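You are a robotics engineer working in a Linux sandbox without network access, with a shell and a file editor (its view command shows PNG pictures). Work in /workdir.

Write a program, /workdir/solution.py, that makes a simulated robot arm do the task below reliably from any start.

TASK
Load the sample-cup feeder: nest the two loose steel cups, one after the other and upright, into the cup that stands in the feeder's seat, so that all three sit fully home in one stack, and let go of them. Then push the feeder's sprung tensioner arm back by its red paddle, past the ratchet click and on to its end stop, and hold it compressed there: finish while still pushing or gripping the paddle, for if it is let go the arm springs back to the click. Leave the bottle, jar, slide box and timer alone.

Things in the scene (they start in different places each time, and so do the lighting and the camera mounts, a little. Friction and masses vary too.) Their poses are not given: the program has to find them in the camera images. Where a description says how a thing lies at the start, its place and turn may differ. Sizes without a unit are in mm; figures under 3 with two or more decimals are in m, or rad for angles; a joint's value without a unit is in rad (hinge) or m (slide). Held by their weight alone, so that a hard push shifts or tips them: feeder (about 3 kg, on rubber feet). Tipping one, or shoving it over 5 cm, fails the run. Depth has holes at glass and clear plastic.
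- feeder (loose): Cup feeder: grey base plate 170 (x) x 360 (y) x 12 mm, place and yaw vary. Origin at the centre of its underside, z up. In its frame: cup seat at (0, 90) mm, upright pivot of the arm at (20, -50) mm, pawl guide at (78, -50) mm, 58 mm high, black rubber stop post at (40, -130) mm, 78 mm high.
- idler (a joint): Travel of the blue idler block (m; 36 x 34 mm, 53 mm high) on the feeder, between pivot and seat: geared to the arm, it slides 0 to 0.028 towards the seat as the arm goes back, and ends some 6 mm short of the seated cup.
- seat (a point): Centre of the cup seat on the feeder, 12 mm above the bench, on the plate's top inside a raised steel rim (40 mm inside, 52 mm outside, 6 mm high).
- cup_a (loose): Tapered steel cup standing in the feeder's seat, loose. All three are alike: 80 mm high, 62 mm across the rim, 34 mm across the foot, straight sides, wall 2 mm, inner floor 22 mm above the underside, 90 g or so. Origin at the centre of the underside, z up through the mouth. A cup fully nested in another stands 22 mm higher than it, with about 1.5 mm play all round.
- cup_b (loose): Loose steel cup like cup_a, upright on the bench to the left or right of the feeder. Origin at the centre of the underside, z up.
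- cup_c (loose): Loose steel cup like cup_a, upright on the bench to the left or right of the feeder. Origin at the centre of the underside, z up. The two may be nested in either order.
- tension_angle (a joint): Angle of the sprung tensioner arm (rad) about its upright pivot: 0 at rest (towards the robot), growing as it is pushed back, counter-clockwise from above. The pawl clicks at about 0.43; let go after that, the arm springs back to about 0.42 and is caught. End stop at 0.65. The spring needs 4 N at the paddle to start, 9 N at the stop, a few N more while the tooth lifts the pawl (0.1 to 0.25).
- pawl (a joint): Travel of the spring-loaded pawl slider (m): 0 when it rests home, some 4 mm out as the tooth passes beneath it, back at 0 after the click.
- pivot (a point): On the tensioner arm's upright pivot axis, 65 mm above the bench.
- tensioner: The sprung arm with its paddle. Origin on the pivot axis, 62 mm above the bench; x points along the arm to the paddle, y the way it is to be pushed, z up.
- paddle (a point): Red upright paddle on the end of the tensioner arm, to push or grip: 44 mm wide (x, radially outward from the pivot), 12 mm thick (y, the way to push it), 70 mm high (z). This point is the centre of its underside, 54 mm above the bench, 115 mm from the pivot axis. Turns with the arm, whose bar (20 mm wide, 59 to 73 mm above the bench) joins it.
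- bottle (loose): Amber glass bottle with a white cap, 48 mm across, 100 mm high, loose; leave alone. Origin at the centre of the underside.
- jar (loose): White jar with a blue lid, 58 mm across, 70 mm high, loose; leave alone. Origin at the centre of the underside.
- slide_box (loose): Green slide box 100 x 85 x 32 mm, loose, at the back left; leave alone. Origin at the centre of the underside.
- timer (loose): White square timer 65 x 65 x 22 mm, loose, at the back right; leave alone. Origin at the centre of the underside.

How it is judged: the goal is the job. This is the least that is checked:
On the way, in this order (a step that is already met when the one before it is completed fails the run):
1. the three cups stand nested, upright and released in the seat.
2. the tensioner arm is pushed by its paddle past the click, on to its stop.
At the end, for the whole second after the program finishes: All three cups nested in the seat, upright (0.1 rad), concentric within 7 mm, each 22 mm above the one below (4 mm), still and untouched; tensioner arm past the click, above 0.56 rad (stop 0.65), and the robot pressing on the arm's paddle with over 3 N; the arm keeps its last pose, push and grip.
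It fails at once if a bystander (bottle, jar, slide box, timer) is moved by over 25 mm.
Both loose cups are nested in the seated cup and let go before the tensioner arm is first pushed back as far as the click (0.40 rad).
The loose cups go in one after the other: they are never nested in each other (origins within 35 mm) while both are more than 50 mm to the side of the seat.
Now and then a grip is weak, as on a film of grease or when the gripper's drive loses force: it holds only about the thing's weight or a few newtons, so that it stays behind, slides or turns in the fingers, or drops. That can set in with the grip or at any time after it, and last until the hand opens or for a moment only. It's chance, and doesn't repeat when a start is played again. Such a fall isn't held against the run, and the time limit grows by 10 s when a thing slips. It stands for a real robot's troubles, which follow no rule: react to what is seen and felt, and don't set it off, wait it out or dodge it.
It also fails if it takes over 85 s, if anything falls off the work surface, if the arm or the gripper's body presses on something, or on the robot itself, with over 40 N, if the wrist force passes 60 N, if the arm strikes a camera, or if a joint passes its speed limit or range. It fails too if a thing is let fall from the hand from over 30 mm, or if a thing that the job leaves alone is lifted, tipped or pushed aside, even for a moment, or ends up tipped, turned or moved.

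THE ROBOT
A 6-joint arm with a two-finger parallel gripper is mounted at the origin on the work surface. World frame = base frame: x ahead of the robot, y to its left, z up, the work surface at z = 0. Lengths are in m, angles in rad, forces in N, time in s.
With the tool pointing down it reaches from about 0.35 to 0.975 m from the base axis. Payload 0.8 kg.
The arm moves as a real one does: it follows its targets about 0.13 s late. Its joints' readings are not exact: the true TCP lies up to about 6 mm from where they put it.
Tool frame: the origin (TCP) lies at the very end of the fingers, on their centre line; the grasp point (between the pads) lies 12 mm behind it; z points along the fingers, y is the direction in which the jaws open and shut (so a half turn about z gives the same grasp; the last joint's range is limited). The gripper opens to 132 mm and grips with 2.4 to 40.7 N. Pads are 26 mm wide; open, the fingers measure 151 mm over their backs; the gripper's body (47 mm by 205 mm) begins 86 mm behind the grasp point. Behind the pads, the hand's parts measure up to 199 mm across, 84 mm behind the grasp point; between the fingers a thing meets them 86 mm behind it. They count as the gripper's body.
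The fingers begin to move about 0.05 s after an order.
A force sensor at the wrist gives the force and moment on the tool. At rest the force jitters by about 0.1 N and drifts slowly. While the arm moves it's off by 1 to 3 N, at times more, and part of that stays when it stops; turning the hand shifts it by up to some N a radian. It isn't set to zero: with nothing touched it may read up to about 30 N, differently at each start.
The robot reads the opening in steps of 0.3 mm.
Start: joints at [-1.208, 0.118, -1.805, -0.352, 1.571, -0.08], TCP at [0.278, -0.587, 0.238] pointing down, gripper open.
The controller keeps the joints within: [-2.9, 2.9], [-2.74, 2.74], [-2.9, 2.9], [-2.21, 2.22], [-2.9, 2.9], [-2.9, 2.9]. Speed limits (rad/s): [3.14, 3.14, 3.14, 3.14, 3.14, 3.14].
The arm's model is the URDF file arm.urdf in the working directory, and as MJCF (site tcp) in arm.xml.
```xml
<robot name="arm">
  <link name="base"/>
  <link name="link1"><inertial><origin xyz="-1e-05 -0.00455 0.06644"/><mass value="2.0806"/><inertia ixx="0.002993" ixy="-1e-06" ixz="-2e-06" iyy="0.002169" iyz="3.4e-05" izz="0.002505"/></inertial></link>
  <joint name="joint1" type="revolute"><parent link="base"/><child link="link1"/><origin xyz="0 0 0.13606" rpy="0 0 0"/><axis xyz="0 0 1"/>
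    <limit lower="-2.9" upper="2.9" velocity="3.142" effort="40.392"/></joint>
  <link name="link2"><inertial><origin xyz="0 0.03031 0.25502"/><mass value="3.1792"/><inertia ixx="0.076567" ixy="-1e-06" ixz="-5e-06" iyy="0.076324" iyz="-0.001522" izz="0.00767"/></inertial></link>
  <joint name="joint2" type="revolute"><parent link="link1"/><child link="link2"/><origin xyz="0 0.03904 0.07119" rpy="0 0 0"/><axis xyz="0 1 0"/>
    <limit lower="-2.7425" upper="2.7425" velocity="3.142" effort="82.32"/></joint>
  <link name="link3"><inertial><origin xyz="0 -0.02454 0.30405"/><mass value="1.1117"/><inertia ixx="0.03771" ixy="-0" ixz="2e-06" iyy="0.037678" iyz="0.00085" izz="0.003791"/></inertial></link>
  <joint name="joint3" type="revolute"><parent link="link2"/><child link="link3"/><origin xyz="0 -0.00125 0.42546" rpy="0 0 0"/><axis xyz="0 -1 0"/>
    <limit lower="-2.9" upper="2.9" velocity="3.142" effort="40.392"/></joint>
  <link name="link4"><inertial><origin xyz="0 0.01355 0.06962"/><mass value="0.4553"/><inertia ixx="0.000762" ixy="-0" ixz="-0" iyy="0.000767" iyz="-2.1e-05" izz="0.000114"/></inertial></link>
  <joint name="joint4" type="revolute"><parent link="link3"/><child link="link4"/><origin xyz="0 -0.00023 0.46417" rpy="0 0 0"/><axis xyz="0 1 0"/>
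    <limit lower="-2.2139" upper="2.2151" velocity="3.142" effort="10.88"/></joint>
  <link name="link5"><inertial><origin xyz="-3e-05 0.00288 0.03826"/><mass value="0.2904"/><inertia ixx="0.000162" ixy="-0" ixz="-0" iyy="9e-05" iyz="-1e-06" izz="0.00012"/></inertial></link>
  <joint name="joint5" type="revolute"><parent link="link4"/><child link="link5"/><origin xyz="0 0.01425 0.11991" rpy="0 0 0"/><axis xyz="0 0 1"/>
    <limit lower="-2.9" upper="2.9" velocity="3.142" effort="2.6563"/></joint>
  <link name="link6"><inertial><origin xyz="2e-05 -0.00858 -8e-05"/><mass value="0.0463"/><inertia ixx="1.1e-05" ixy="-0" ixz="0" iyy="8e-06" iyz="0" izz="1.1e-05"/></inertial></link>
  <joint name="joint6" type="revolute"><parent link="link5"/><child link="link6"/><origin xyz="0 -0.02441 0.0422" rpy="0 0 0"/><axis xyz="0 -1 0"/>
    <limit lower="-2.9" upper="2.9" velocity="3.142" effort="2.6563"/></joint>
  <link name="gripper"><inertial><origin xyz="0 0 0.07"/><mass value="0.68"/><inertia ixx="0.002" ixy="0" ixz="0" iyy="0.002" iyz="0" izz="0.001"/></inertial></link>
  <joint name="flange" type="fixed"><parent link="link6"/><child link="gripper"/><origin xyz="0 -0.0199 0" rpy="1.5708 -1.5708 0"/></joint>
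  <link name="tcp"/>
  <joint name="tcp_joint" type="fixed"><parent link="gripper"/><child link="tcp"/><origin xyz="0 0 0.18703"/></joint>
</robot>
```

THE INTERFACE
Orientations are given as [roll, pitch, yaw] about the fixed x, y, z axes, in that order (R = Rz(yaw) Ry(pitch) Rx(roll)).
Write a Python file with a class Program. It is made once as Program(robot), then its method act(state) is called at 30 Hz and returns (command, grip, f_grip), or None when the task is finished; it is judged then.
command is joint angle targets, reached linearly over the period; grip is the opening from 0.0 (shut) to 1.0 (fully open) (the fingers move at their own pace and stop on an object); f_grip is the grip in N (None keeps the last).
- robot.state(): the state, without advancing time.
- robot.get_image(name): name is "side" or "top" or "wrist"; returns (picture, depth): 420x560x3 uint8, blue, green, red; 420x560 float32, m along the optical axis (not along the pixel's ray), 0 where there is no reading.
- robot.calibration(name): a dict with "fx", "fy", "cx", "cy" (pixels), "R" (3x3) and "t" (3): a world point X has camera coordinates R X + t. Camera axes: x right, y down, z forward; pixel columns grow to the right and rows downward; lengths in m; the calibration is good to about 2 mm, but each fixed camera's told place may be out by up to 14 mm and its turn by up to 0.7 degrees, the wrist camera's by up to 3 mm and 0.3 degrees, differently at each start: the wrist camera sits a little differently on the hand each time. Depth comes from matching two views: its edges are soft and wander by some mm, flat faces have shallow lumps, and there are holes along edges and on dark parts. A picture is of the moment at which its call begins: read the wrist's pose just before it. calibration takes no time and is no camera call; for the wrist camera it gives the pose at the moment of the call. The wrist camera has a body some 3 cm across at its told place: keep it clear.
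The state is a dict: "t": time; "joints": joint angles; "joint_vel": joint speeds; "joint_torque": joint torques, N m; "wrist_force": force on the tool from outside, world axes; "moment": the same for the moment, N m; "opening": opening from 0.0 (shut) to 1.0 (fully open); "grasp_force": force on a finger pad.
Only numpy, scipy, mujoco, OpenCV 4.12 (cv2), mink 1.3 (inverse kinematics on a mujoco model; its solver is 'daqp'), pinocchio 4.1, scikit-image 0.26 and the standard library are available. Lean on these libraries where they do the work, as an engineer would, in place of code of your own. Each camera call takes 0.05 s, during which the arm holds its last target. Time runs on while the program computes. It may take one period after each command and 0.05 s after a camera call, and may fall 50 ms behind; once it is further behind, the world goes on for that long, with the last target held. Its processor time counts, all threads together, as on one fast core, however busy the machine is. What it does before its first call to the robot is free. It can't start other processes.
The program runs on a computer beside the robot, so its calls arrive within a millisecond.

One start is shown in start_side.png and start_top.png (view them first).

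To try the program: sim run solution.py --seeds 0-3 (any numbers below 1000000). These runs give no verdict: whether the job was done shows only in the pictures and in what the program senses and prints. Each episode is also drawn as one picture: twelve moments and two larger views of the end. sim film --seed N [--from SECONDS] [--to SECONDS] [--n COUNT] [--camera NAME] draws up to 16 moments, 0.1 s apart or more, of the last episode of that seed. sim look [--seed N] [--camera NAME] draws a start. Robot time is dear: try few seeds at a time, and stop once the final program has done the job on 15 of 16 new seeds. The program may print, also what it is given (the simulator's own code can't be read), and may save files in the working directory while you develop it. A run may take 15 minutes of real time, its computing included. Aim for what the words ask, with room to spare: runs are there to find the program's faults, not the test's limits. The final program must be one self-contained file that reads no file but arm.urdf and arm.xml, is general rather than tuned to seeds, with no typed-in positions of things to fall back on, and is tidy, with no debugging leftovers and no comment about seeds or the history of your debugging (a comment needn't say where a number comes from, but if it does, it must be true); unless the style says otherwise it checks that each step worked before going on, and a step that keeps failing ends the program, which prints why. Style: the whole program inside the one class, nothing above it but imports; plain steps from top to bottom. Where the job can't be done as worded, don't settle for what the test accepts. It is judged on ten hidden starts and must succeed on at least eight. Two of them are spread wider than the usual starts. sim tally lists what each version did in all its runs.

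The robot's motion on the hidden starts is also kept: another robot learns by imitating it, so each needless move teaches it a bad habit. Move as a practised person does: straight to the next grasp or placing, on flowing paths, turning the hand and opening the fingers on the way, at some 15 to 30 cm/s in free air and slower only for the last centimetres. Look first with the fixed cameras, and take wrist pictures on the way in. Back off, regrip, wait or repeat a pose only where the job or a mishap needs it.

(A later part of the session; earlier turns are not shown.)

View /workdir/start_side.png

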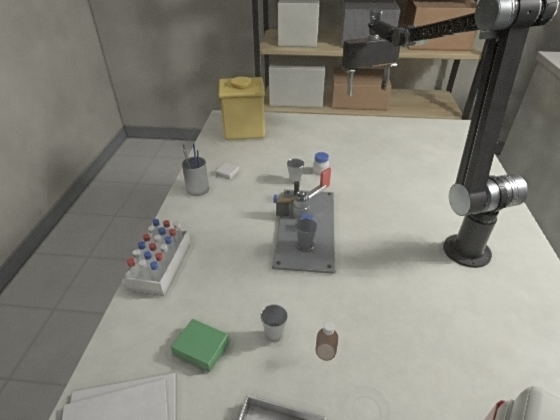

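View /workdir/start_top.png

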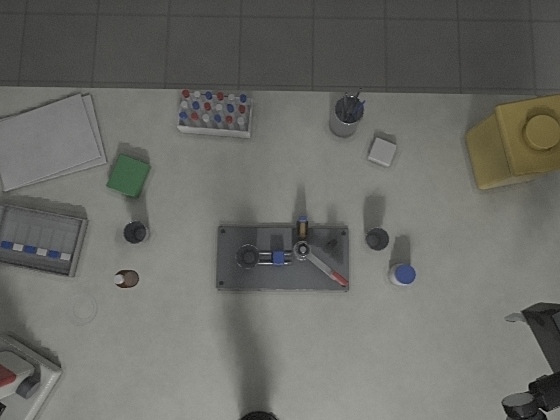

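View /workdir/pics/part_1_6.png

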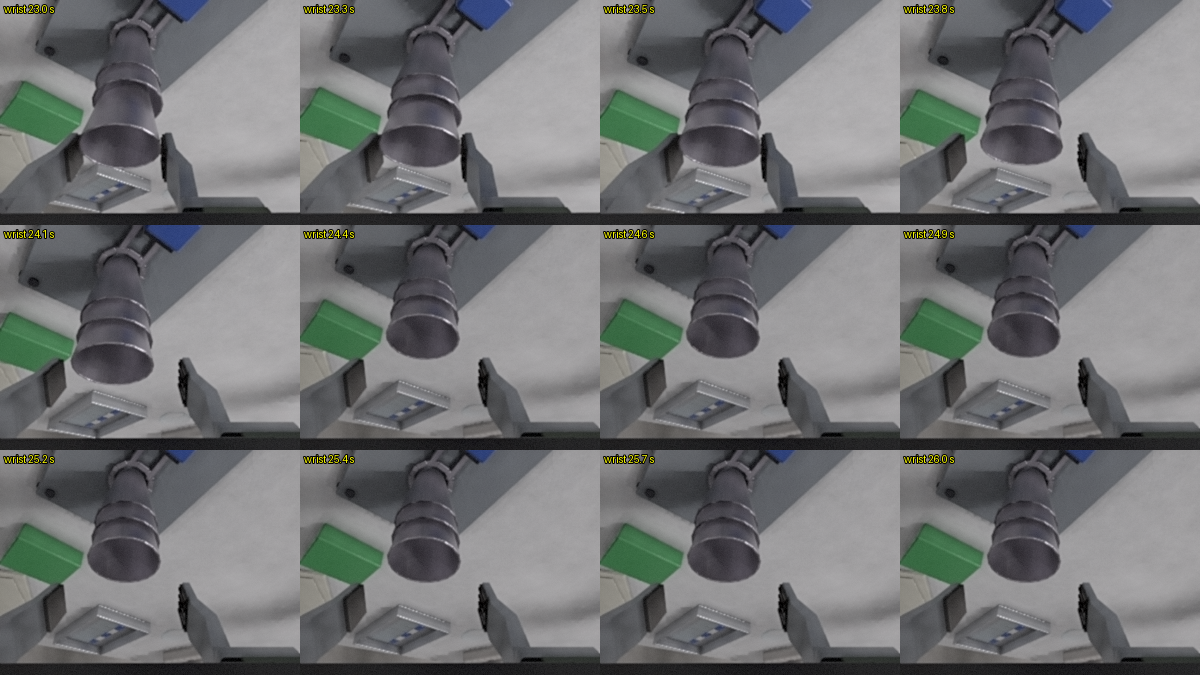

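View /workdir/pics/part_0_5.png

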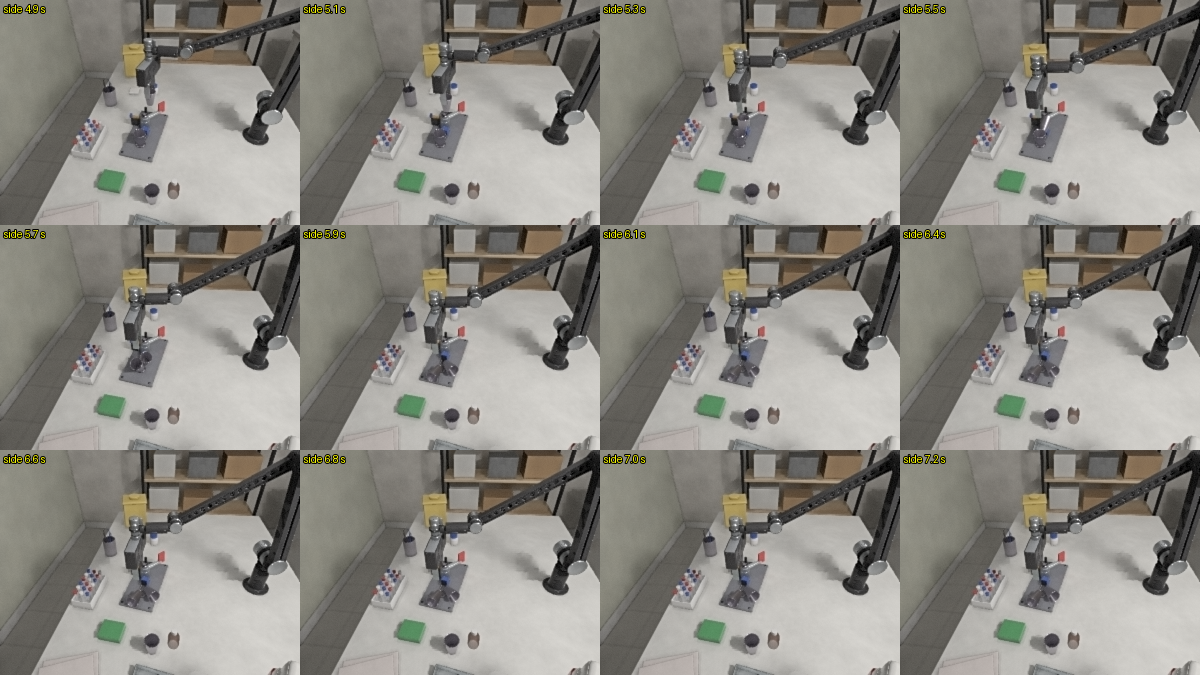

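```bash
cd /workdir; python - <<'E'
s=open('solution.py').read()
def between(a,b,new):
    global s
    i=s.index(a); j=s.index(b,i); s=s[:i]+new+s[j:]
def rep(a,b):
    global s
    assert s.count(a)==1,(a,s.count(a)); s=s.replace(a,b)

between("    def job(self):","    def tension(self):",'''    def job(self):
        self.calibrate_wrist_camera()
        self.survey()
        mishaps = 0
        while self.stacked < 3:
            if self.stacked + len(self.loose) == 3:
                cup = (self.loose.pop(0), self.UP)
                self.forget_place(cup[0])
            else:
                cup = yield from self.find_stray_cup()
            if cup and not ((yield from self.pick(cup)) and (yield from self.nest())):
                mishaps += 1
                if mishaps == self.TRIES:
                    raise RuntimeError(f"picking up and nesting a cup failed {mishaps} times")
        yield from self.tension()
        print("Done: three cups nested, tensioner held on its stop.")

    def pick(self, cup):
        """Grips the cup across its rim. True if it is firmly between the fingers."""
        self.opening = self.CUP_OPENING
        self.last_seen = cup
        fallen = cup[1][2] < 0.8
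        lean, yaw = self.choose_grasp(cup, fallen)
        looks, seen = [0.08, 0.025], False
        for _ in self.travel(self.grasp_pose(cup, lean, yaw), final_speed=0.08):
            if looks and self.apart(self.tcp()[0], self.goal) < looks[0]:
                looks.pop(0)
                fit = self.fit_cup(*self.wrist_view()[:2], cup, tilt=cup[1][2] < 0.995)
                if fit:
                    if fallen:
                        yaw += self.wrap(self.bearing(fit[1]) - self.bearing(cup[1]))
                    cup, seen = fit, True
                    self.last_seen, self.goal = cup, self.grasp_pose(cup, lean, yaw)
                elif not looks and not seen:
                    print("The cup is not where it was seen.")
                    return False
            if self.upward_jolt() > 12.0:
                print("The hand came down on something.")
                self.stop_descent()
                return False
            yield
        yield from self.wait_until(lambda: np.linalg.norm(self.tcp()[0] - self.goal[:3]) < 0.003, 0.5)

        self.opening = 0.0
        yield from self.wait_until(self.is_firm, 0.8)
        if not (self.is_holding() and self.is_firm()):
            print("The fingers have no firm hold of the cup.")
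            return False
        self.held = self.to_hand(cup)
        return (yield from self.turn_upright()) if fallen else True

    def turn_upright(self):
        """Lifts a cup gripped on its side and sees how it hangs. True if it is still held."""
        height = self.tallest_between(self.pose, self.pose) + self.CUP_HEIGHT + self.HEADROOM
        raised = np.r_[self.pose[:2], height, self.pose[3:]]
        turned = np.r_[raised[:3], self.nest_pose(self.pose[5])[3:]]
        for _ in self.follow([self.pose, raised, turned], self.SPEED):
            if not self.is_holding():
                print("The cup slipped out of the fingers.")
                return False
            yield
        self.sight_held_cup(*self.wrist_view()[:2])
        return True

    def nest(self):
        """Carries the held cup into the stack and lets go. True if it is then seen to be home."""
        yaw = self.yaw_to_see_stack(self.pose, self.pose[5])
        looks, seen = [0.07, 0.05, 0.012], self.stacked == 0
        for left in self.travel(self.nest_pose(yaw), final_speed=0.03, hang=0.065):
            if not self.is_holding():
                print("The cup slipped out of the fingers.")
                return False
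            position = self.tcp()[0]
            if looks and self.apart(position, self.goal) < looks[0] and position[2] > self.goal[2] + 0.03:
                looks.pop(0)
                points, eye, _ = self.wrist_view()
                self.sight_held_cup(points, eye)
                seen = seen or self.sight_stack(points, eye)
                if seen:
                    looks = looks[-1:]
                elif not looks and not self.shifted.any():
                    raise RuntimeError("the wrist camera cannot find the seated cup")
                self.goal = self.nest_pose(yaw)
            if left < 0.06 and self.upward_jolt() > 6.0:
                self.stop_descent()
                break
            yield
        yield from self.wait_until(lambda: self.tcp()[0][2] < self.pose[2] + 0.001, 0.2)

        self.last_seen = self.to_world(self.held)
        self.opening = self.CUP_OPENING
        yield from self.wait_until(lambda: self.gap() > 0.075, 1.0)
        if not self.sight_cup_home(*self.wrist_view()[:2]):
            print("The cup is not home in the stack.")
            return False
        return True

    def find_stray_cup(self):
        """After a mishap: the cup to pick up again, once at rest, or None if none is astray."""
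        self.opening = self.CUP_OPENING
        yield from self.brake()
        yield from self.pause(0.2)
        if self.last_seen:
            points, eye, _ = self.wrist_view()
            if self.sight_cup_home(points, eye):
                return None
            foot, axis = self.last_seen
            cup = self.fit_cup(points, eye, self.last_seen, tilt=True)
            if cup and cup[1] @ axis > 0.997 and np.linalg.norm(cup[0] - foot) < 0.015:
                return cup

        if self.apart(self.pose, self.stack) < 0.15:
            yield from self.step_aside()
        elif self.pose[2] < self.LOOKOUT_HEIGHT:
            yield from self.follow([self.pose, np.r_[self.pose[:2], self.LOOKOUT_HEIGHT, self.pose[3:]]], self.SPEED)
        sightings, misses = [], 0
        for _ in range(25):
            yield from self.pause(0.25)
            _, points, eye = self.fixed_view("top")
            self.recount_stack(points + self.shifted)
            if self.stacked + len(self.loose) == 3:
                return None
            cup = self.search("top", points, eye) or self.search("side", *self.fixed_view("side")[1:])
            if cup is None:
                misses += 1
                if misses in (2, 5):
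                    yield from self.step_aside()
            elif any(np.linalg.norm(cup[0] - foot) < 0.005 for foot in sightings[-2:]):
                if cup[1][2] < -0.6:
                    raise RuntimeError("the dropped cup has landed upside down")
                return cup
            else:
                sightings.append(cup[0])
        raise RuntimeError("the dropped cup is not to be seen at rest")

    def step_aside(self):
        """Swings the hand to the right, out of the top camera's view of where it was."""
        bearing = max(self.bearing(self.pose) - 0.5, -1.2)
        goal = np.array([0.45 * np.cos(bearing), 0.45 * np.sin(bearing), self.LOOKOUT_HEIGHT, np.pi, 0, bearing])
        yield from self.travel(goal, self.SPEED, drop=0.0)

''')
rep("    HEADROOM = 0.035\n    TRIES = 5\n","    HEADROOM = 0.035\n    LOOKOUT_HEIGHT = 0.19\n    TRIES = 6\n")
rep("        self.velocity = np.zeros(6)\n","        self.velocity = np.zeros(6)\n        self.upward_forces = deque(maxlen=20)\n")
rep("import cv2\n","from collections import deque\n\nimport cv2\n")
rep("        before = self.pose\n        try:","        self.upward_forces.append(state[\"wrist_force\"][2])\n        before = self.pose\n        try:")
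rep("yield from self.wait_until(lambda: False, 0.4)","yield from self.pause(0.4)")
between("    def travel(self","    def tallest_between",'''    def travel(self, goal, final_speed, hang=0.0, drop=0.06):
        """Moves up, over and down to the goal in one curve.

        A load reaches `hang` below the fingers; the way down is at least `drop` long.
        """
        start = self.pose
        if not hang and self.length((goal - start) * [1, 1, 0, 1, 1, 1]) < 0.02:
            return self.follow([start, goal], final_speed)
        height = max(self.tallest_between(start, goal) + hang + self.HEADROOM, goal[2] + drop)
        rise = np.r_[start[:2], max(height, start[2]), start[3:]]
        over = np.r_[goal[:2], height, goal[3:]]
        return self.follow([start, rise, over, goal], final_speed)

''')
rep('''        line = np.linspace(start[:2], goal[:2], 40)
        under = cdist(self.obstacles[:, :2], line).min(1) < 0.065
        return self.obstacles[under, 2].max(initial=self.CUP_HEIGHT)
''','''        things = self.things()
        under = cdist(things[:, :2], np.linspace(start[:2], goal[:2], 40)).min(1) < 0.065
        return things[under, 2].max(initial=self.CUP_HEIGHT)

    def things(self):
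        """Points on top of everything that stands on the bench, the growing stack included."""
        angles = np.linspace(0, 2 * np.pi, 24)
        rim = self.RIM_RADIUS * np.c_[np.cos(angles), np.sin(angles), 0 * angles] + self.CUP_HEIGHT * self.UP
        return np.vstack([self.obstacles, self.stack + rim]) if self.stacked else self.obstacles
''')
between("    def rim_points","    # ------------------------------------------------------------" ,"")
rep('''        distances = self.apart(self.obstacles, cup[0])
        near = self.obstacles[(distances < 0.3) & (fallen | (distances > 0.045))]
''','''        things = self.things()
        distances = self.apart(things, cup[0])
        near = things[(distances < 0.3) & (fallen | (distances > 0.045))]
''')
rep('''    def wait_until(self''','''    def stop_descent(self):
        self.pose = np.r_[self.pose[:2], self.tcp()[0][2], self.pose[3:]]
        self.velocity = np.zeros(6)

    def pause(self, seconds):
        return self.wait_until(lambda: False, seconds)

    def wait_until(self''')
between("    def is_home(self","    def feel_paddle",'''    def upward_jolt(self):
        return self.upward_forces[-1] - np.median(self.upward_forces)

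''')
rep("        self.stack = feet.pop()\n","        self.stack, self.stacked = feet.pop(), 1  # the foot of the stack's top cup; cups in the stack\n")
rep("        self.shifted = np.zeros(3)\n","        self.shifted = np.zeros(3)  # how far the wrist camera has since moved this map\n")
rep("~ndimage.binary_dilation(arm, iterations=5)\n","~ndimage.binary_dilation(arm, iterations=5) & (from_seat > 0.04)\n")
between("    def search(self","    def resting_guesses",'''    def recount_stack(self, points):
        """Counts the stack from above: a dropped cup may have joined it or knocked it over."""
        seat = self.stack - (self.stacked - 1) * self.FLOOR * self.UP
        column = points[(self.apart(points, seat) < self.RIM_RADIUS + 0.003) & (points[..., 2] < 0.18)] - seat
        middle = column[self.apart(column, (0, 0)) < 0.01]
        if len(column) < 250 or len(middle) < 10:
            return
        rim, floor = np.percentile(column[:, 2], 97), np.median(middle[:, 2])
        count = int(round(floor / self.FLOOR))
        if rim < self.CUP_HEIGHT - 0.012:
            count = 0
        elif abs(floor - count * self.FLOOR) > 0.004 or abs(rim - floor - self.SUNK) > 0.009:
            return
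        self.stacked = min(count, 3 - len(self.loose))
        self.stack = seat + (self.stacked - 1) * self.FLOOR * self.UP

    def search(self, name, points, eye):
        """Of the cups that are new to this fixed camera, the one nearest to the seat."""
        distance = np.linalg.norm(points - eye, axis=-1)
        new = ~(distance > np.linalg.norm(self.background[name] - eye, axis=-1) - 0.012)
        new &= (points[..., 2] > 0.018) & (points[..., 2] < self.LOOKOUT_HEIGHT - 0.025)
        points, eye = points + self.shifted, eye + self.shifted
        if self.stacked:
            new &= (self.apart(points, self.stack) > 0.042) | (points[..., 2] > self.stack[2] + 0.085)

        labels, _ = ndimage.label(ndimage.binary_opening(new))
        cups = []
        for label in np.argsort(-np.bincount(labels.ravel())[1:])[:3] + 1:
            blob = points[labels == label]
            if len(blob) < 150 or np.percentile(blob[:, 2], 95) < 0.04:
                continue
            fits = [self.fit_cup(blob, eye, guess, tilt=True, scatter=0.003) for guess in self.resting_guesses(blob)]
            cup = max(filter(None, fits), key=lambda cup: self.agreement(blob, eye, cup), default=None)
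            if cup:
                own = blob[np.linalg.norm(blob - cup[0] - 0.045 * cup[1], axis=1) < 0.048]
                if len(own) > 150 and self.agreement(own, eye, cup) > 0.65:
                    cups.append(cup)
        return min(cups, key=lambda cup: self.apart(cup[0], self.stack), default=None)

''')
rep("    TAPER = (RIM","    SUNK = CUP_HEIGHT - FLOOR  # the part of a nested cup that is inside the one below\n    TAPER = (RIM")
rep("top = self.fit_cup(points, eye, (self.stack, self.UP))","top = self.fit_cup(points, eye, (self.stack, self.UP), nested=self.stacked > 1)")
between("    def sight_released_cup","    def sight_paddle",'''    def sight_cup_home(self, points, eye):
        """Counts one more cup into the stack if it is seen upright and fully home there."""
        home = self.stack + self.FLOOR * self.UP
        cup = self.fit_cup(points, eye, (home, self.UP), tilt=True, nested=self.stacked > 0)
        if not cup or abs(cup[0][2] - home[2]) > 0.003 or self.apart(cup[0], home) > 0.005 or cup[1][2] < 0.997:
            return False
        self.stack, self.stacked, self.last_seen = cup[0], self.stacked + 1, None
        return True

''')
rep("tilt=False, scatter=0.001):","tilt=False, nested=False, scatter=0.001):")
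rep("self.cup_distance(points, eye, *cup(x)) < reach","self.cup_distance(points, eye, *cup(x), nested) < reach")
rep("lambda x: self.cup_distance(near, eye, *cup(x)),","lambda x: self.cup_distance(near, eye, *cup(x), nested),")
rep("np.median(self.cup_distance(near, eye, *cup(x)))","np.median(self.cup_distance(near, eye, *cup(x), nested))")
rep("def cup_distance(self, points, eye, foot, axis):","def cup_distance(self, points, eye, foot, axis, nested=False):")
rep("        overrun = np.maximum(height - self.CUP_HEIGHT, 0) + np.maximum(self.FLOOR * inside - height, 0)\n",
"        lower_edge = np.where(inside, self.FLOOR, self.SUNK * nested)\n        overrun = np.maximum(height - self.CUP_HEIGHT, 0) + np.maximum(lower_edge - height, 0)\n")
rep('''        self.velocity = (self.pose - before) / self.DT
''','''        self.velocity = (self.pose - before) / self.DT
''')
open('solution.py','w').write(s)

s=open('dev/wrap.py').read()
between("    def is_home","    def tension",'''    def sight_cup_home(s,p,e):
        o=super().sight_cup_home(p,e); s.say('home',o,s.stacked); return o
    def recount_stack(s,p):
        super().recount_stack(p); s.say('  recount',s.stacked)
''')
rep("def search(s,n):\n        o=super().search(n)","def search(s,n,p,e):\n        o=super().search(n,p,e)")
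s=s.replace("find_lost_cup","find_stray_cup")
rep("s.pics.append((n,o[0],o[1],c,st))","s.pics.append((n,o[0],o[1],c,st)) if len(s.pics)<34 else 0")
open('dev/wrap.py','w').write(s)
s=open('dev/drop.py').read()
rep('''    def load(s,f):
        s.armed=True; yield from super().load(f)''','''    def forget_place(s,f):
        s.armed=True; super().forget_place(f)''')
rep("rng.uniform(0.2,T)","rng.uniform(0.3,T)")
open('dev/drop.py','w').write(s)
E
grep -n "geometry$" -B6 solution.py; sim run dev/drop.py --seeds 5,8,9,10 2>&1 | grep -v "fit pick moved\|fit check moved"
```

```text
709-        return np.minimum(wall, floor)
710-
711-    def agreement(self, points, eye, cup):
712-        """The share of the points that lie on the cup."""
713-        return np.sum(self.cup_distance(points, eye, *cup) < 0.003) / max(len(points), 1)
714-
715:    # --------------------------------------------------------------- geometry
seed 5: ran (38.98 s, 0.82 s of it while the program computed)
  peaks (forces smoothed over 0.04 s; joint_speed as a share of its limit): {'wrist_N': 8.79, 'joint_speed': 0.7}
  printed:
    0.00 tag 601_126 mount [ 2.9  0.5 -0.1]
    2.52 picked True gap 60.2 yaw -0.68 err [-0.1 -0.7  0.5]
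    2.52 will drop at 5.05
    5.16   fit nest moved [ 0.5 -0.  -1.6] axis [ -1.   -0.6 100. ]
    5.16   fit nest moved [-1.4  3.6  1.1] axis [  0.   0. 100.]
    5.47   fit nest moved [ 7.4  3.1 28.9] axis [-8.  -5.7 99.5]
    The cup slipped out of the fingers.
    5.56 nested False held [ 7.2 -4.3 37.2] [ -7.8   5.3 -99.5] err [  4.2  -3.6 121.2]
    5.96   fit find NONE
    5.96 home False 1
    5.96   fit find NONE
    8.04   recount 0
    8.04   search top [598.5 140.5  36.4] [-5.9 99.5  8.1]
    8.35   recount 0
    8.35   search top [598.1 139.4  36. ] [-4.2 99.6  7.7]
    11.78 before turn [49.6  0.  52.7] [-61.7   0.  -78.7]
    13.74   fit turn moved [ 0.4 -2.9 -0.9] axis [-1.3 10.  99.5]
    13.74 turned True [52.6 -0.2 51.8] [-64.2  -0.1 -76.7]
    13.74 picked True gap 60.9 yaw -1.48 err [  2.7 -15.9  -1.7]
    13.79   fit nest moved [-0.1  1.8 -0.4] axis [-1.   5.9 99.8]
    14.51   fit nest moved [-0.2  0.6  0.1] axis [  0.1   0.  100. ]
    15.79   fit nest moved [2.4 0.  2.5] axis [ -1.5   0.  100. ]
    15.79 home True 1
    15.79 nested True held [50.8 -0.1 53.4] [-61.8  -0.2 -78.6] err [-0.  -0.9 -0.2]
    18.54   recount 0
    18.54   search top [595.9  92.9  30.9] [ 92.4 -34.   17.3]
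    18.82   recount 0
    18.82   search top [597.6  93.5  31.7] [ 91.3 -37.5  16.2]
    21.57 before turn [-42.7   3.1  55.7] [ 55.    0.6 -83.5]
    23.47   fit turn moved [13.4 -8.   0.5] axis [-13.5  12.2  98.3]
    23.47 turned True [-29.4   6.1  63.2] [ 36.9  -7.9 -92.6]
    23.47 picked True gap 59.2 yaw -0.35 err [0.8 3.2 3.7]
    23.98   fit nest moved [-0.1 -0.2 -0. ] axis [-14.4   9.5  98.5]
    24.77   fit nest moved [0.1 0.4 0.1] axis [ -1.1   0.9 100. ]
    25.45   fit nest moved [-0.5 -2.1 20. ] axis [  0.5   0.  100. ]
    25.45 home False 0
    The cup is not home in the stack.
    25.45 nested False held [-29.1   6.2  63.2] [ 36.6  -8.  -92.7] err [-1.3 -3.9 11.8]
    25.67   fit find moved [-0.5 -1.8 20. ] axis [ -0.2  -0.2 100. ]
    25.67 home False 0
    25.67   fit find moved [-6.5 -4.2 -0.3] axis [ -0.3  -0.7 100. ]
    27.52 picked True gap 60.2 yaw 0.91 err [0.6 0.9 0.8]
    27.92   fit nest moved [0.5 1.5 0.1] axis [  0.5  -2.7 100. ]
    28.00   fit nest moved [-1.5 -2.7  0.1] axis [  1.4   0.8 100. ]
    29.28   fit nest moved [-1.4 -3.  19.9] axis [ -0.4  -0.2 100. ]
    29.28 home False 0
    The cup is not home in the stack.
    29.28 nested False held [-2.4  0.1 64.6] [   0.5   -0.4 -100. ] err [-2.2  5.  14. ]
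    29.50   fit find moved [-1.5 -2.8 20. ] axis [ -0.6  -0.7 100. ]
    29.50 home False 0
    29.50   fit find moved [-7.8 -8.  -0.7] axis [ -0.5  -0.3 100. ]
    30.18 picked True gap 60.2 yaw 0.91 err [ 0.3 -0.8  0.3]
    30.55   fit nest moved [ 0.3  0.6 -0. ] axis [  1.   -1.6 100. ]
    30.63   fit nest moved [-0.1 -0.9  0.1] axis [  0.5  -0.5 100. ]
    31.92   fit nest moved [-0.  -2.7 19.8] axis [ -0.5  -1.  100. ]
    31.92 home False 0
    The cup is not home in the stack.
    31.92 nested False held [ 0.9 -0.3 64.2] [  -0.7   -0.1 -100. ] err [-0.2  2.3 15.5]
    32.13   fit find moved [-0.1 -2.5 19.9] axis [ -0.5  -0.7 100. ]
    32.13 home False 0
    32.13   fit find moved [-5.  -2.8 -0.4] axis [ -1.1  -1.  100. ]
    32.82 picked True gap 60.9 yaw 0.91 err [-0.1 -0.2 -0. ]
    33.18   fit nest moved [-0.3  0.1 -0. ] axis [  0.5  -0.8 100. ]
    33.27   fit nest moved [-0.5 -0.6  0. ] axis [  0.8  -0.  100. ]
    34.62   fit nest moved [-0.8 -4.  20.1] axis [ -1.3  -1.6 100. ]
    34.62 home False 0
    The cup is not home in the stack.
    34.62 nested False held [ 0.5 -0.2 64. ] [  -0.2   -0.1 -100. ] err [-1.5 -1.1 12.9]
    34.83   fit find moved [-0.5 -3.9 19.9] axis [ -0.6  -0.5 100. ]
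    34.83 home False 0
    34.83   fit find moved [-8.7 -8.9 -0.5] axis [ -0.3  -0.1 100. ]
    35.78 picked True gap 60.9 yaw 0.90 err [0.  0.3 0.1]
    36.15   fit nest moved [3.6 4.5 0.2] axis [-4.2 -5.7 99.7]
    36.23   fit nest moved [-1.5 -2.7 -0.3] axis [-2.6 -2.1 99.9]
    37.58   fit nest moved [-0.9 -4.5 20. ] axis [ -0.9  -1.1 100. ]
    37.58 home False 0
    The cup is not home in the stack.
    37.58 nested False held [ 2.7  0.8 64.2] [ -4.   -1.4 -99.9] err [-1.7 -0.6 11.6]
    Stopped: picking up and nesting a cup failed 6 times.
seed 8: ran (21.22 s, 5.93 s of it while the program computed)
  peaks (forces smoothed over 0.04 s; joint_speed as a share of its limit): {'wrist_N': 2.7, 'joint_speed': 0.21}
  printed:
    0.00 tag 507_86 mount [ 0.6 -1.2 -1. ]
    2.64 picked True gap 60.6 yaw -0.68 err [ 0.2 -0.4  0.4]
    2.64 will drop at 5.04
    5.04   fit nest moved [ 0.8 -0.2 -0.1] axis [ -0.5   0.2 100. ]
    5.04   fit nest moved [-0.9  7.   2.9] axis [  0.   0. 100.]
    5.39   fit nest moved [ 0.3 37.5 -7.2] axis [ 11.2 -89.6  42.9]
    5.39   fit nest moved [17.5 13.  12.9] axis [-96.4 -23.2  12.8]
    5.39   fit nest NONE
    5.39   fit nest NONE
    5.39   fit nest NONE
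    5.39   fit nest NONE
    5.39   fit nest NONE
    The cup slipped out of the fingers.
    5.47 nested False held [ 0.4  0.1 64.5] [  -1.1   -0.5 -100. ] err [ 0.4  3.4 96.5]
    5.94   fit find NONE
    5.94 home False 1
    5.94   fit find NONE
    7.92   recount 0
    7.92   search top NONE
    7.92   search side NONE
    8.28   recount 0
    8.28   search top NONE
    8.28   search side NONE
    10.23   recount 0
    10.23   search top NONE
    10.23   search side NONE
    10.62   recount 0
    10.62   search top NONE
    10.62   search side NONE
    10.97   recount 0
    10.97   search top NONE
    10.97   search side NONE
    12.74   recount 0
    12.74   search top NONE
    12.74   search side NONE
    13.09   recount 0
    13.09   search top NONE
    13.09   search side NONE
    13.44   recount 0
    13.44   search top NONE
    13.44   search side NONE
    13.78   recount 0
    13.78   search top NONE
    13.78   search side NONE
    14.16   recount 0
    14.16   search top [558.9 206.   57.9] [-34.  -89.4 -29.1]
    14.41   recount 0
    14.41   search top NONE
    14.41   search side NONE
    14.79   recount 0
    14.79   search top NONE
    14.79   search side NONE
    15.13   recount 0
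    15.13   search top NONE
    15.13   search side NONE
    15.51   recount 0
    15.51   search top NONE
    15.51   search side NONE
    15.88   recount 0
    15.88   search top NONE
    15.88   search side NONE
    16.23   recount 0
    16.23   search top NONE
    16.23   search side NONE
    16.56   recount 0
    16.56   search top NONE
    16.56   search side NONE
    16.96   recount 0
    16.96   search top NONE
    16.96   search side NONE
    17.32   recount 0
    17.32   search top NONE
    17.32   search side NONE
    17.76   recount 0
    17.76   search top NONE
    17.76   search side NONE
    18.07   recount 0
    18.07   search top NONE
    18.07   search side NONE
    18.43   recount 0
    18.43   search top NONE
    18.43   search side NONE
    18.81   recount 0
    18.81   search top NONE
    18.81   search side NONE
    19.22   recount 0
    19.22   search top NONE
    19.22   search side NONE
    19.58   recount 0
    19.58   search top NONE
    19.58   search side NONE
    Stopped: the dropped cup is not to be seen at rest.
seed 9: ran (29.35 s, 0.63 s of it while the program computed)
  peaks (forces smoothed over 0.04 s; joint_speed as a share of its limit): {'wrist_N': 4.91, 'joint_speed': 0.72}
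  printed:
    0.00 tag 644_27 mount [ 1.2  1.1 -1.6]
    2.75 picked True gap 59.5 yaw -0.65 err [0.5 0.  0.6]
    2.75 will drop at 4.15
    The cup slipped out of the fingers.
    4.62 nested False held [-0.5  0.3 64.6] [   0.1    0.1 -100. ] err [-104.5 -106.1   87.3]
    5.12   fit find moved [-12.2  -5.5 -15.3] axis [ -0.7   0.5 100. ]
    5.12 home False 1
    5.12   fit find NONE
    7.03   recount 1
    7.03   search top [ 471.6 -113.9   14.9] [-92.8  30.8  21.1]
    7.29   recount 1
    7.29   search top [ 474.5 -112.7   15. ] [-94.6  26.   19.2]
    10.01 before turn [27.3 -1.6 65.7] [-70.6  -1.8 -70.8]
    The cup slipped out of the fingers.
    10.04 turned False [27.3 -1.6 65.7] [-70.6  -1.8 -70.8]
    10.04 picked False gap 41.2 yaw -0.26 err [  10.4   -5.7 -137.8]
    10.24   fit find NONE
    10.24 home False 1
    10.24   fit find moved [-0.1 10.5  0.2] axis [-97.8  11.2  17.6]
    11.66   recount 1
    11.66   search top [473.4 -98.   17. ] [-97.5  12.8  17.9]
    11.91   recount 1
    11.91   search top [ 472.9 -100.7   15.2] [-96.4  13.9  22.8]
    14.15 before turn [28.7 -5.7 66.3] [-68.   -4.1 -73.2]
    16.22   fit turn moved [-2.4 -0.5  1.1] axis [ -0.9 -11.8  99.3]
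    16.22 turned True [26.3 -4.9 67. ] [-66.1   6.2 -74.8]
    16.22 picked True gap 50.2 yaw -0.12 err [-3.6  7.  -7.3]
    17.43   fit nest moved [ 0.4  0.1 -0.8] axis [ -0.3  -3.  100. ]
    17.43   fit nest moved [-13.7  -5.9   7.3] axis [  0.   0. 100.]
    17.68   fit nest moved [ 0.7 -0.4  0.5] axis [ -1.2  -0.9 100. ]
    18.90   fit nest moved [ 2.2 -0.1 -2.5] axis [ -2.4   0.3 100. ]
    18.90 home True 2
    18.90 nested True held [27.3 -4.7 66.4] [-67.2   5.9 -73.8] err [0.4 1.  0.6]
    22.08 picked True gap 60.6 yaw -0.16 err [ 0.2 -0.2  0.4]
    22.08 will drop at 23.52
    The cup slipped out of the fingers.
    22.55 nested False held [-0.2 -0.2 64.4] [   0.     0.1 -100. ] err [ -64.4 -333.9  -30.9]
    23.05   fit find NONE
    23.05 home False 2
    23.05   fit find moved [-2.1  4.3 -0.2] axis [ -1.6   0.1 100. ]
    24.53 picked True gap 59.5 yaw -0.15 err [ 0.  -1.   0.7]
    26.50   fit nest moved [-0.8 -0.5 -0.1] axis [ -0.4  -0.3 100. ]
    26.50   fit nest moved [-0.1 -0.1  0. ] axis [  0.   0. 100.]
    26.82   fit nest moved [-0.1 -0.2 -0.1] axis [ -0.2  -0.5 100. ]
    27.97   fit nest moved [-0.3 -0.2 -0.3] axis [ -0.9   0.1 100. ]
    27.97 home True 3
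    27.97 nested True held [ 0.2 -0.3 64.8] [  -0.9   -0.2 -100. ] err [ 1.1 -0.1  1.4]
    Done: three cups nested, tensioner held on its stop.
seed 10: ran (30.32 s, 0.66 s of it while the program computed)
  peaks (forces smoothed over 0.04 s; joint_speed as a share of its limit): {'wrist_N': 11.53, 'joint_speed': 0.56}
  printed:
    0.00 tag 612_27 mount [-0.5 -2.1 -0. ]
    2.66 picked True gap 59.9 yaw -0.66 err [ 0.1 -0.6  0.8]
    2.66 will drop at 4.20
    The cup slipped out of the fingers.
    4.66 nested False held [-0.6 -0.4 64.8] [   0.2    0.1 -100. ] err [-73.6 -82.3 121.4]
    5.19   fit find moved [ -1.2  13.  -15.8] axis [ -0.6  -0.4 100. ]
    5.19 home False 1
    5.19   fit find NONE
    7.08   recount 0
    7.08   search top [474.7 -72.4  18.2] [-61.5  77.7  13.5]
    7.33   recount 0
    7.33   search top [473.8 -72.8  16.5] [-61.4  77.4  15.7]
    9.83 before turn [46.6  1.6 55.6] [-57.2  -0.4 -82. ]
    11.80   fit turn moved [ 0.4 -0.1 -0.7] axis [ 0.3  6.3 99.8]
    11.80 turned True [47.3  1.3 56. ] [-58.3  -2.1 -81.3]
    11.80 picked True gap 60.9 yaw -0.91 err [-7.6 -8.8 -7.8]
    12.65   fit nest moved [-0.8  1.  -0.3] axis [  1.2  -0.3 100. ]
    12.93   fit nest moved [ 0.1 -0.3  0.6] axis [ -0.8  -0.7 100. ]
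    13.52   fit nest moved [ 3.   6.8 25.3] axis [-4.9  5.5 99.7]
    13.52 home False 0
    The cup is not home in the stack.
    13.52 nested False held [46.3  1.4 56.3] [-57.2  -2.4 -82. ] err [-0.7  1.6 21.1]
    13.73   fit find moved [ 2.   8.5 25.6] axis [-4.2  4.6 99.8]
    13.73 home False 0
    13.73   fit find moved [-0.8 -2.  -1.6] axis [-4.6  6.2 99.7]
    16.08   recount 0
    16.08   search top [611.8  30.3  32.9] [ 2.9 -4.3 99.9]
    16.35   recount 0
    16.35   search top [613.3  27.9  33.1] [  0.3  -2.2 100. ]
    18.80 picked True gap 60.2 yaw -0.48 err [ 0.8 -0.8  0.9]
    19.17   fit nest moved [ 4.1 -2.7 -0.4] axis [ -2.8   1.3 100. ]
    19.65   fit nest moved [-3.5  1.1 -0.1] axis [ 4.5 -1.8 99.9]
    20.53   fit nest moved [-0.3  9.4 25.5] axis [-3.7 -1.3 99.9]
    20.53 home False 0
    The cup is not home in the stack.
    20.53 nested False held [-1.  -0.5 65.4] [  -0.6    0.2 -100. ] err [ 0.7 -1.4 19.6]
    20.75   fit find moved [-0.8  9.3 24.8] axis [ -0.5  -0.3 100. ]
    20.75 home False 0
    20.75   fit find moved [-11.4   5.4  -0.5] axis [ -0.6   0.1 100. ]
    21.67 picked True gap 60.9 yaw -0.46 err [-0.   0.2  0.1]
    22.00   fit nest moved [ 2.4 -0.9  0.1] axis [ -2.2   1.9 100. ]
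    22.08   fit nest moved [-2.9  1.1  0. ] axis [  1.5   0.6 100. ]
    23.37   fit nest moved [-1.8  8.7 25.2] axis [ -1.9  -1.1 100. ]
    23.37 home False 0
    The cup is not home in the stack.
    23.37 nested False held [ 0.1  0.1 63.9] [   0.1   -0.6 -100. ] err [-0.1 -1.9 19.8]
    23.58   fit find moved [-0.9  7.9 25.1] axis [ -0.8  -0.1 100. ]
    23.58 home False 0
    23.58   fit find moved [-8.6  5.2 -0.7] axis [ -0.6  -0.5 100. ]
    24.33 picked True gap 60.6 yaw -0.47 err [-0.2  4.2  0.2]
    24.67   fit nest moved [2.3 1.4 0.3] axis [  0.   1. 100.]
    24.75   fit nest moved [-2.7  1.3 -0.1] axis [ 3.6 -0.4 99.9]
    26.07   fit nest moved [-0.7  8.6 24.9] axis [ -1.2  -0.6 100. ]
    26.07 home False 0
    The cup is not home in the stack.
    26.07 nested False held [ 0.4  0.5 64. ] [   2.1   -1.1 -100. ] err [ 0.4 -1.2 19.7]
    26.28   fit find moved [-0.9  8.6 24.9] axis [ -0.7  -0.6 100. ]
    26.28 home False 0
    26.28   fit find moved [-10.2   6.2  -0.6] axis [ -0.8  -0.1 100. ]
    27.17 picked True gap 59.5 yaw -0.47 err [-0.3  0.6  0.8]
    27.53   fit nest moved [0.1 0.3 0.1] axis [  1.4   0.6 100. ]
    27.62   fit nest moved [ 0.1 -0.2 -0.1] axis [  0.1   0.7 100. ]
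    28.90   fit nest moved [ 0.6  7.4 25.1] axis [ -2.8   0.4 100. ]
    28.90 home False 0
    The cup is not home in the stack.
    28.90 nested False held [ 1.2  0.1 64.9] [  -0.9   -0.5 -100. ] err [ 0.5 -1.2 19.6]
    Stopped: picking up and nesting a cup failed 6 times.
seed 5 drawn, picture: /workdir/pics/film_29_5.png
seed 8 drawn, picture: /workdir/pics/film_29_8.png
seed 9 drawn, picture: /workdir/pics/film_29_9.png
seed 10 drawn, picture: /workdir/pics/film_29_10.png
4 run
```

View /workdir/pics/film_29_8.png

```bash
cd /workdir; python dev/a3.py 644_27; python dev/a2.py 644_27 8.6 10.2 2
```

View /workdir/pics/w.png

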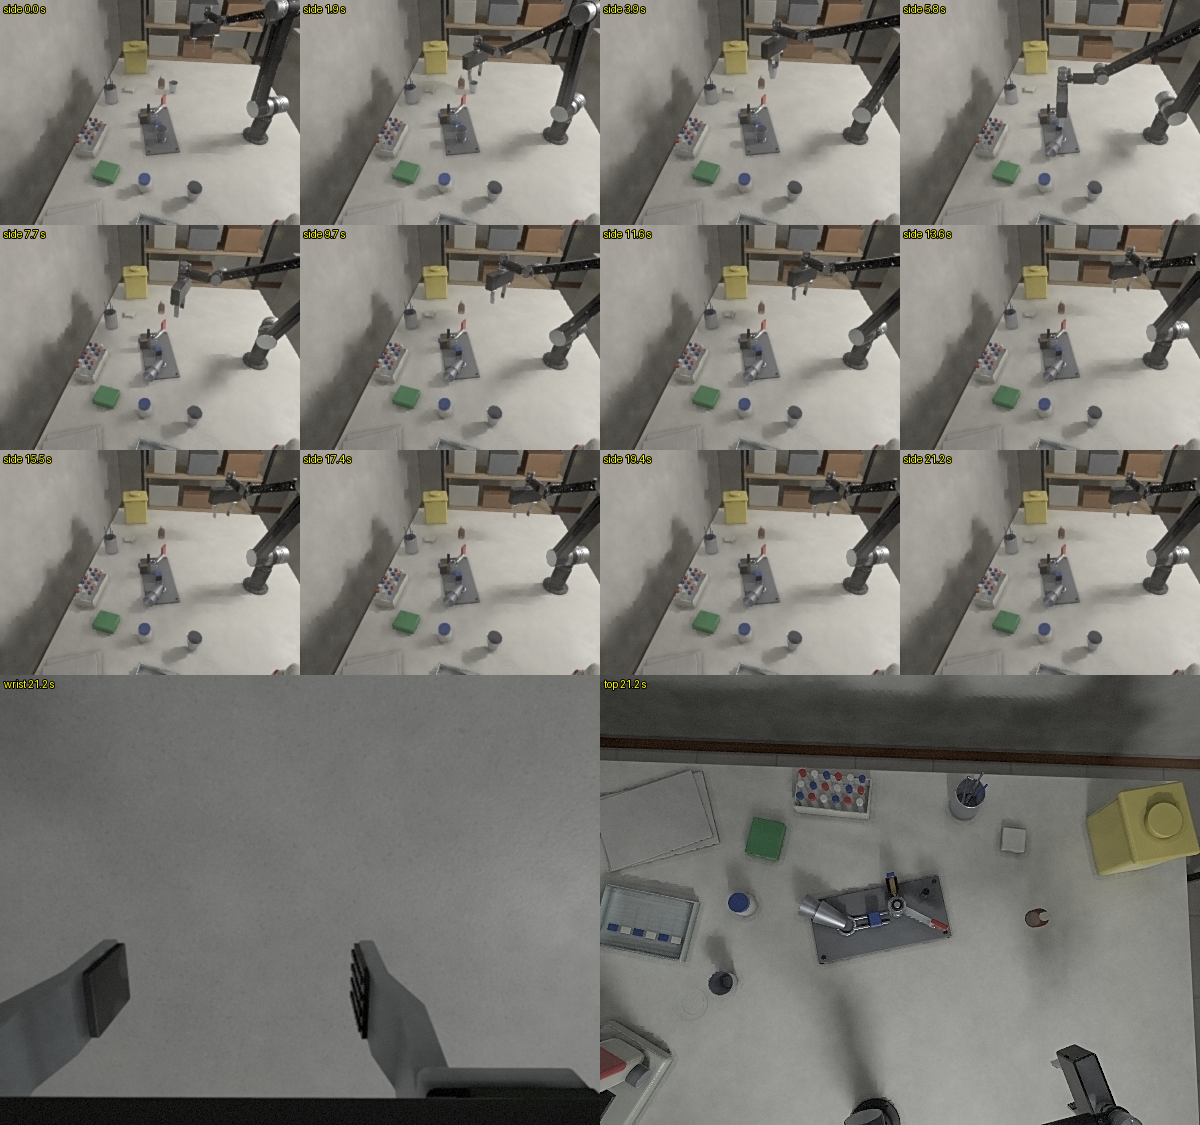

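```text
8.64 pick cmd [-0.6  0.4 51.5] act [  4.3 -16.7  89. ] v8 F [-1.5  0.8 -2.3] 87.9 0.0
8.71 pick cmd [-0.5  0.3 39.3] act [  5.5 -13.5  84.9] v19 F [-0.5  1.1  1.5] 87.9 0.0
8.78 pick cmd [-0.3  0.2 27.4] act [ 4.  -6.3 74.2] v15 F [-1.2  1.9 -0.4] 87.9 0.0
8.84 pick cmd [-0.2  0.1 17.8] act [ 3.  -6.9 65.2] v15 F [-0.2 -0.1 -0.9] 87.9 0.0
8.91 pick cmd [-0.1  0.1 10.8] act [ 3.  -6.2 56.3] v13 F [ 0.6  0.8 -0.9] 87.9 0.0
8.97 pick cmd [-0.1  0.   5.5] act [ 4.5 -7.1 49.5] v10 F [ 0.2  0.6 -1.5] 87.9 0.0
9.04 pick cmd [-0.   0.   1.9] act [ 5.5 -7.9 43.8] v8 F [-0.8 -0.4 -1.5] 87.9 0.0
9.11 pick cmd [-0.   0.   0.3] act [ 6.7 -8.  39.4] v6 F [-1.  -0.2 -0.8] 87.9 0.0
9.18 pick cmd [-0.  0.  0.] act [ 7.7 -8.  36.1] v5 F [-0.2  0.8 -0.3] 87.9 0.0
9.24 pick cmd [-0.  0.  0.] act [ 8.3 -7.7 34.2] v3 F [-0.1  0.2 -0.5] 87.9 0.0
9.31 pick cmd [-0.  0.  0.] act [ 8.6 -7.3 33.2] v1 F [-0.5  0.4 -1. ] 87.9 0.0
9.38 pick cmd [-0.  0.  0.] act [ 8.7 -6.9 32.7] v1 F [-0.4  0.8 -0.9] 87.9 0.0
9.44 pick cmd [-0.  0.  0.] act [ 8.8 -6.6 32.5] v1 F [-0.5  0.2 -0.8] 87.9 0.0
9.51 pick cmd [-0.  0.  0.] act [ 8.9 -6.4 32.3] v0 F [-0.4  0.2 -0.7] 87.9 0.0
9.57 pick cmd [-0.  0.  0.] act [ 8.9 -6.2 32.2] v0 F [-0.5  0.2 -0.6] 87.9 0.0
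9.64 pick cmd [-0.  0.  0.] act [ 9.  -6.1 32.2] v0 F [-0.5  0.3 -0.5] 87.9 0.0
9.71 pick cmd [-0.  0.  0.] act [ 9.  -6.1 32.1] v0 F [-0.4  0.2 -0.5] 87.9 0.0
9.78 pick cmd [-0.  0.  0.] act [ 9.  -6.  32.1] v0 F [-0.3  0.2 -0.4] 87.2 0.0
9.84 pick cmd [-0.  0.  0.] act [ 9.  -6.  32.1] v0 F [-0.5  0.2 -0.5] 78.2 0.0
9.91 pick cmd [-0.  0.  0.] act [ 9.  -6.  32.1] v0 F [-0.3  0.3 -0.5] 65.8 0.0
9.97 pick cmd [-0.  0.  0.] act [ 9.1 -5.7 32.1] v1 F [-0.2  0.6 -0.6] 52.3 0.0
10.04 find cmd [   0.     0.  -171.4] act [  10.4   -5.7 -137.8] v9 F [-1.8  0.2  4.3] 41.2 18.4
10.11 find cmd [   0.     0.  -171.4] act [  12.8   -4.4 -135.8] v2 F [-0.9  0.2  5.4] 38.8 6.3
10.18 find cmd [   0.     0.  -171.4] act [  10.7   -4.3 -139.6] v9 F [-0.   1.3 -0.9] 47.8 0.1
```

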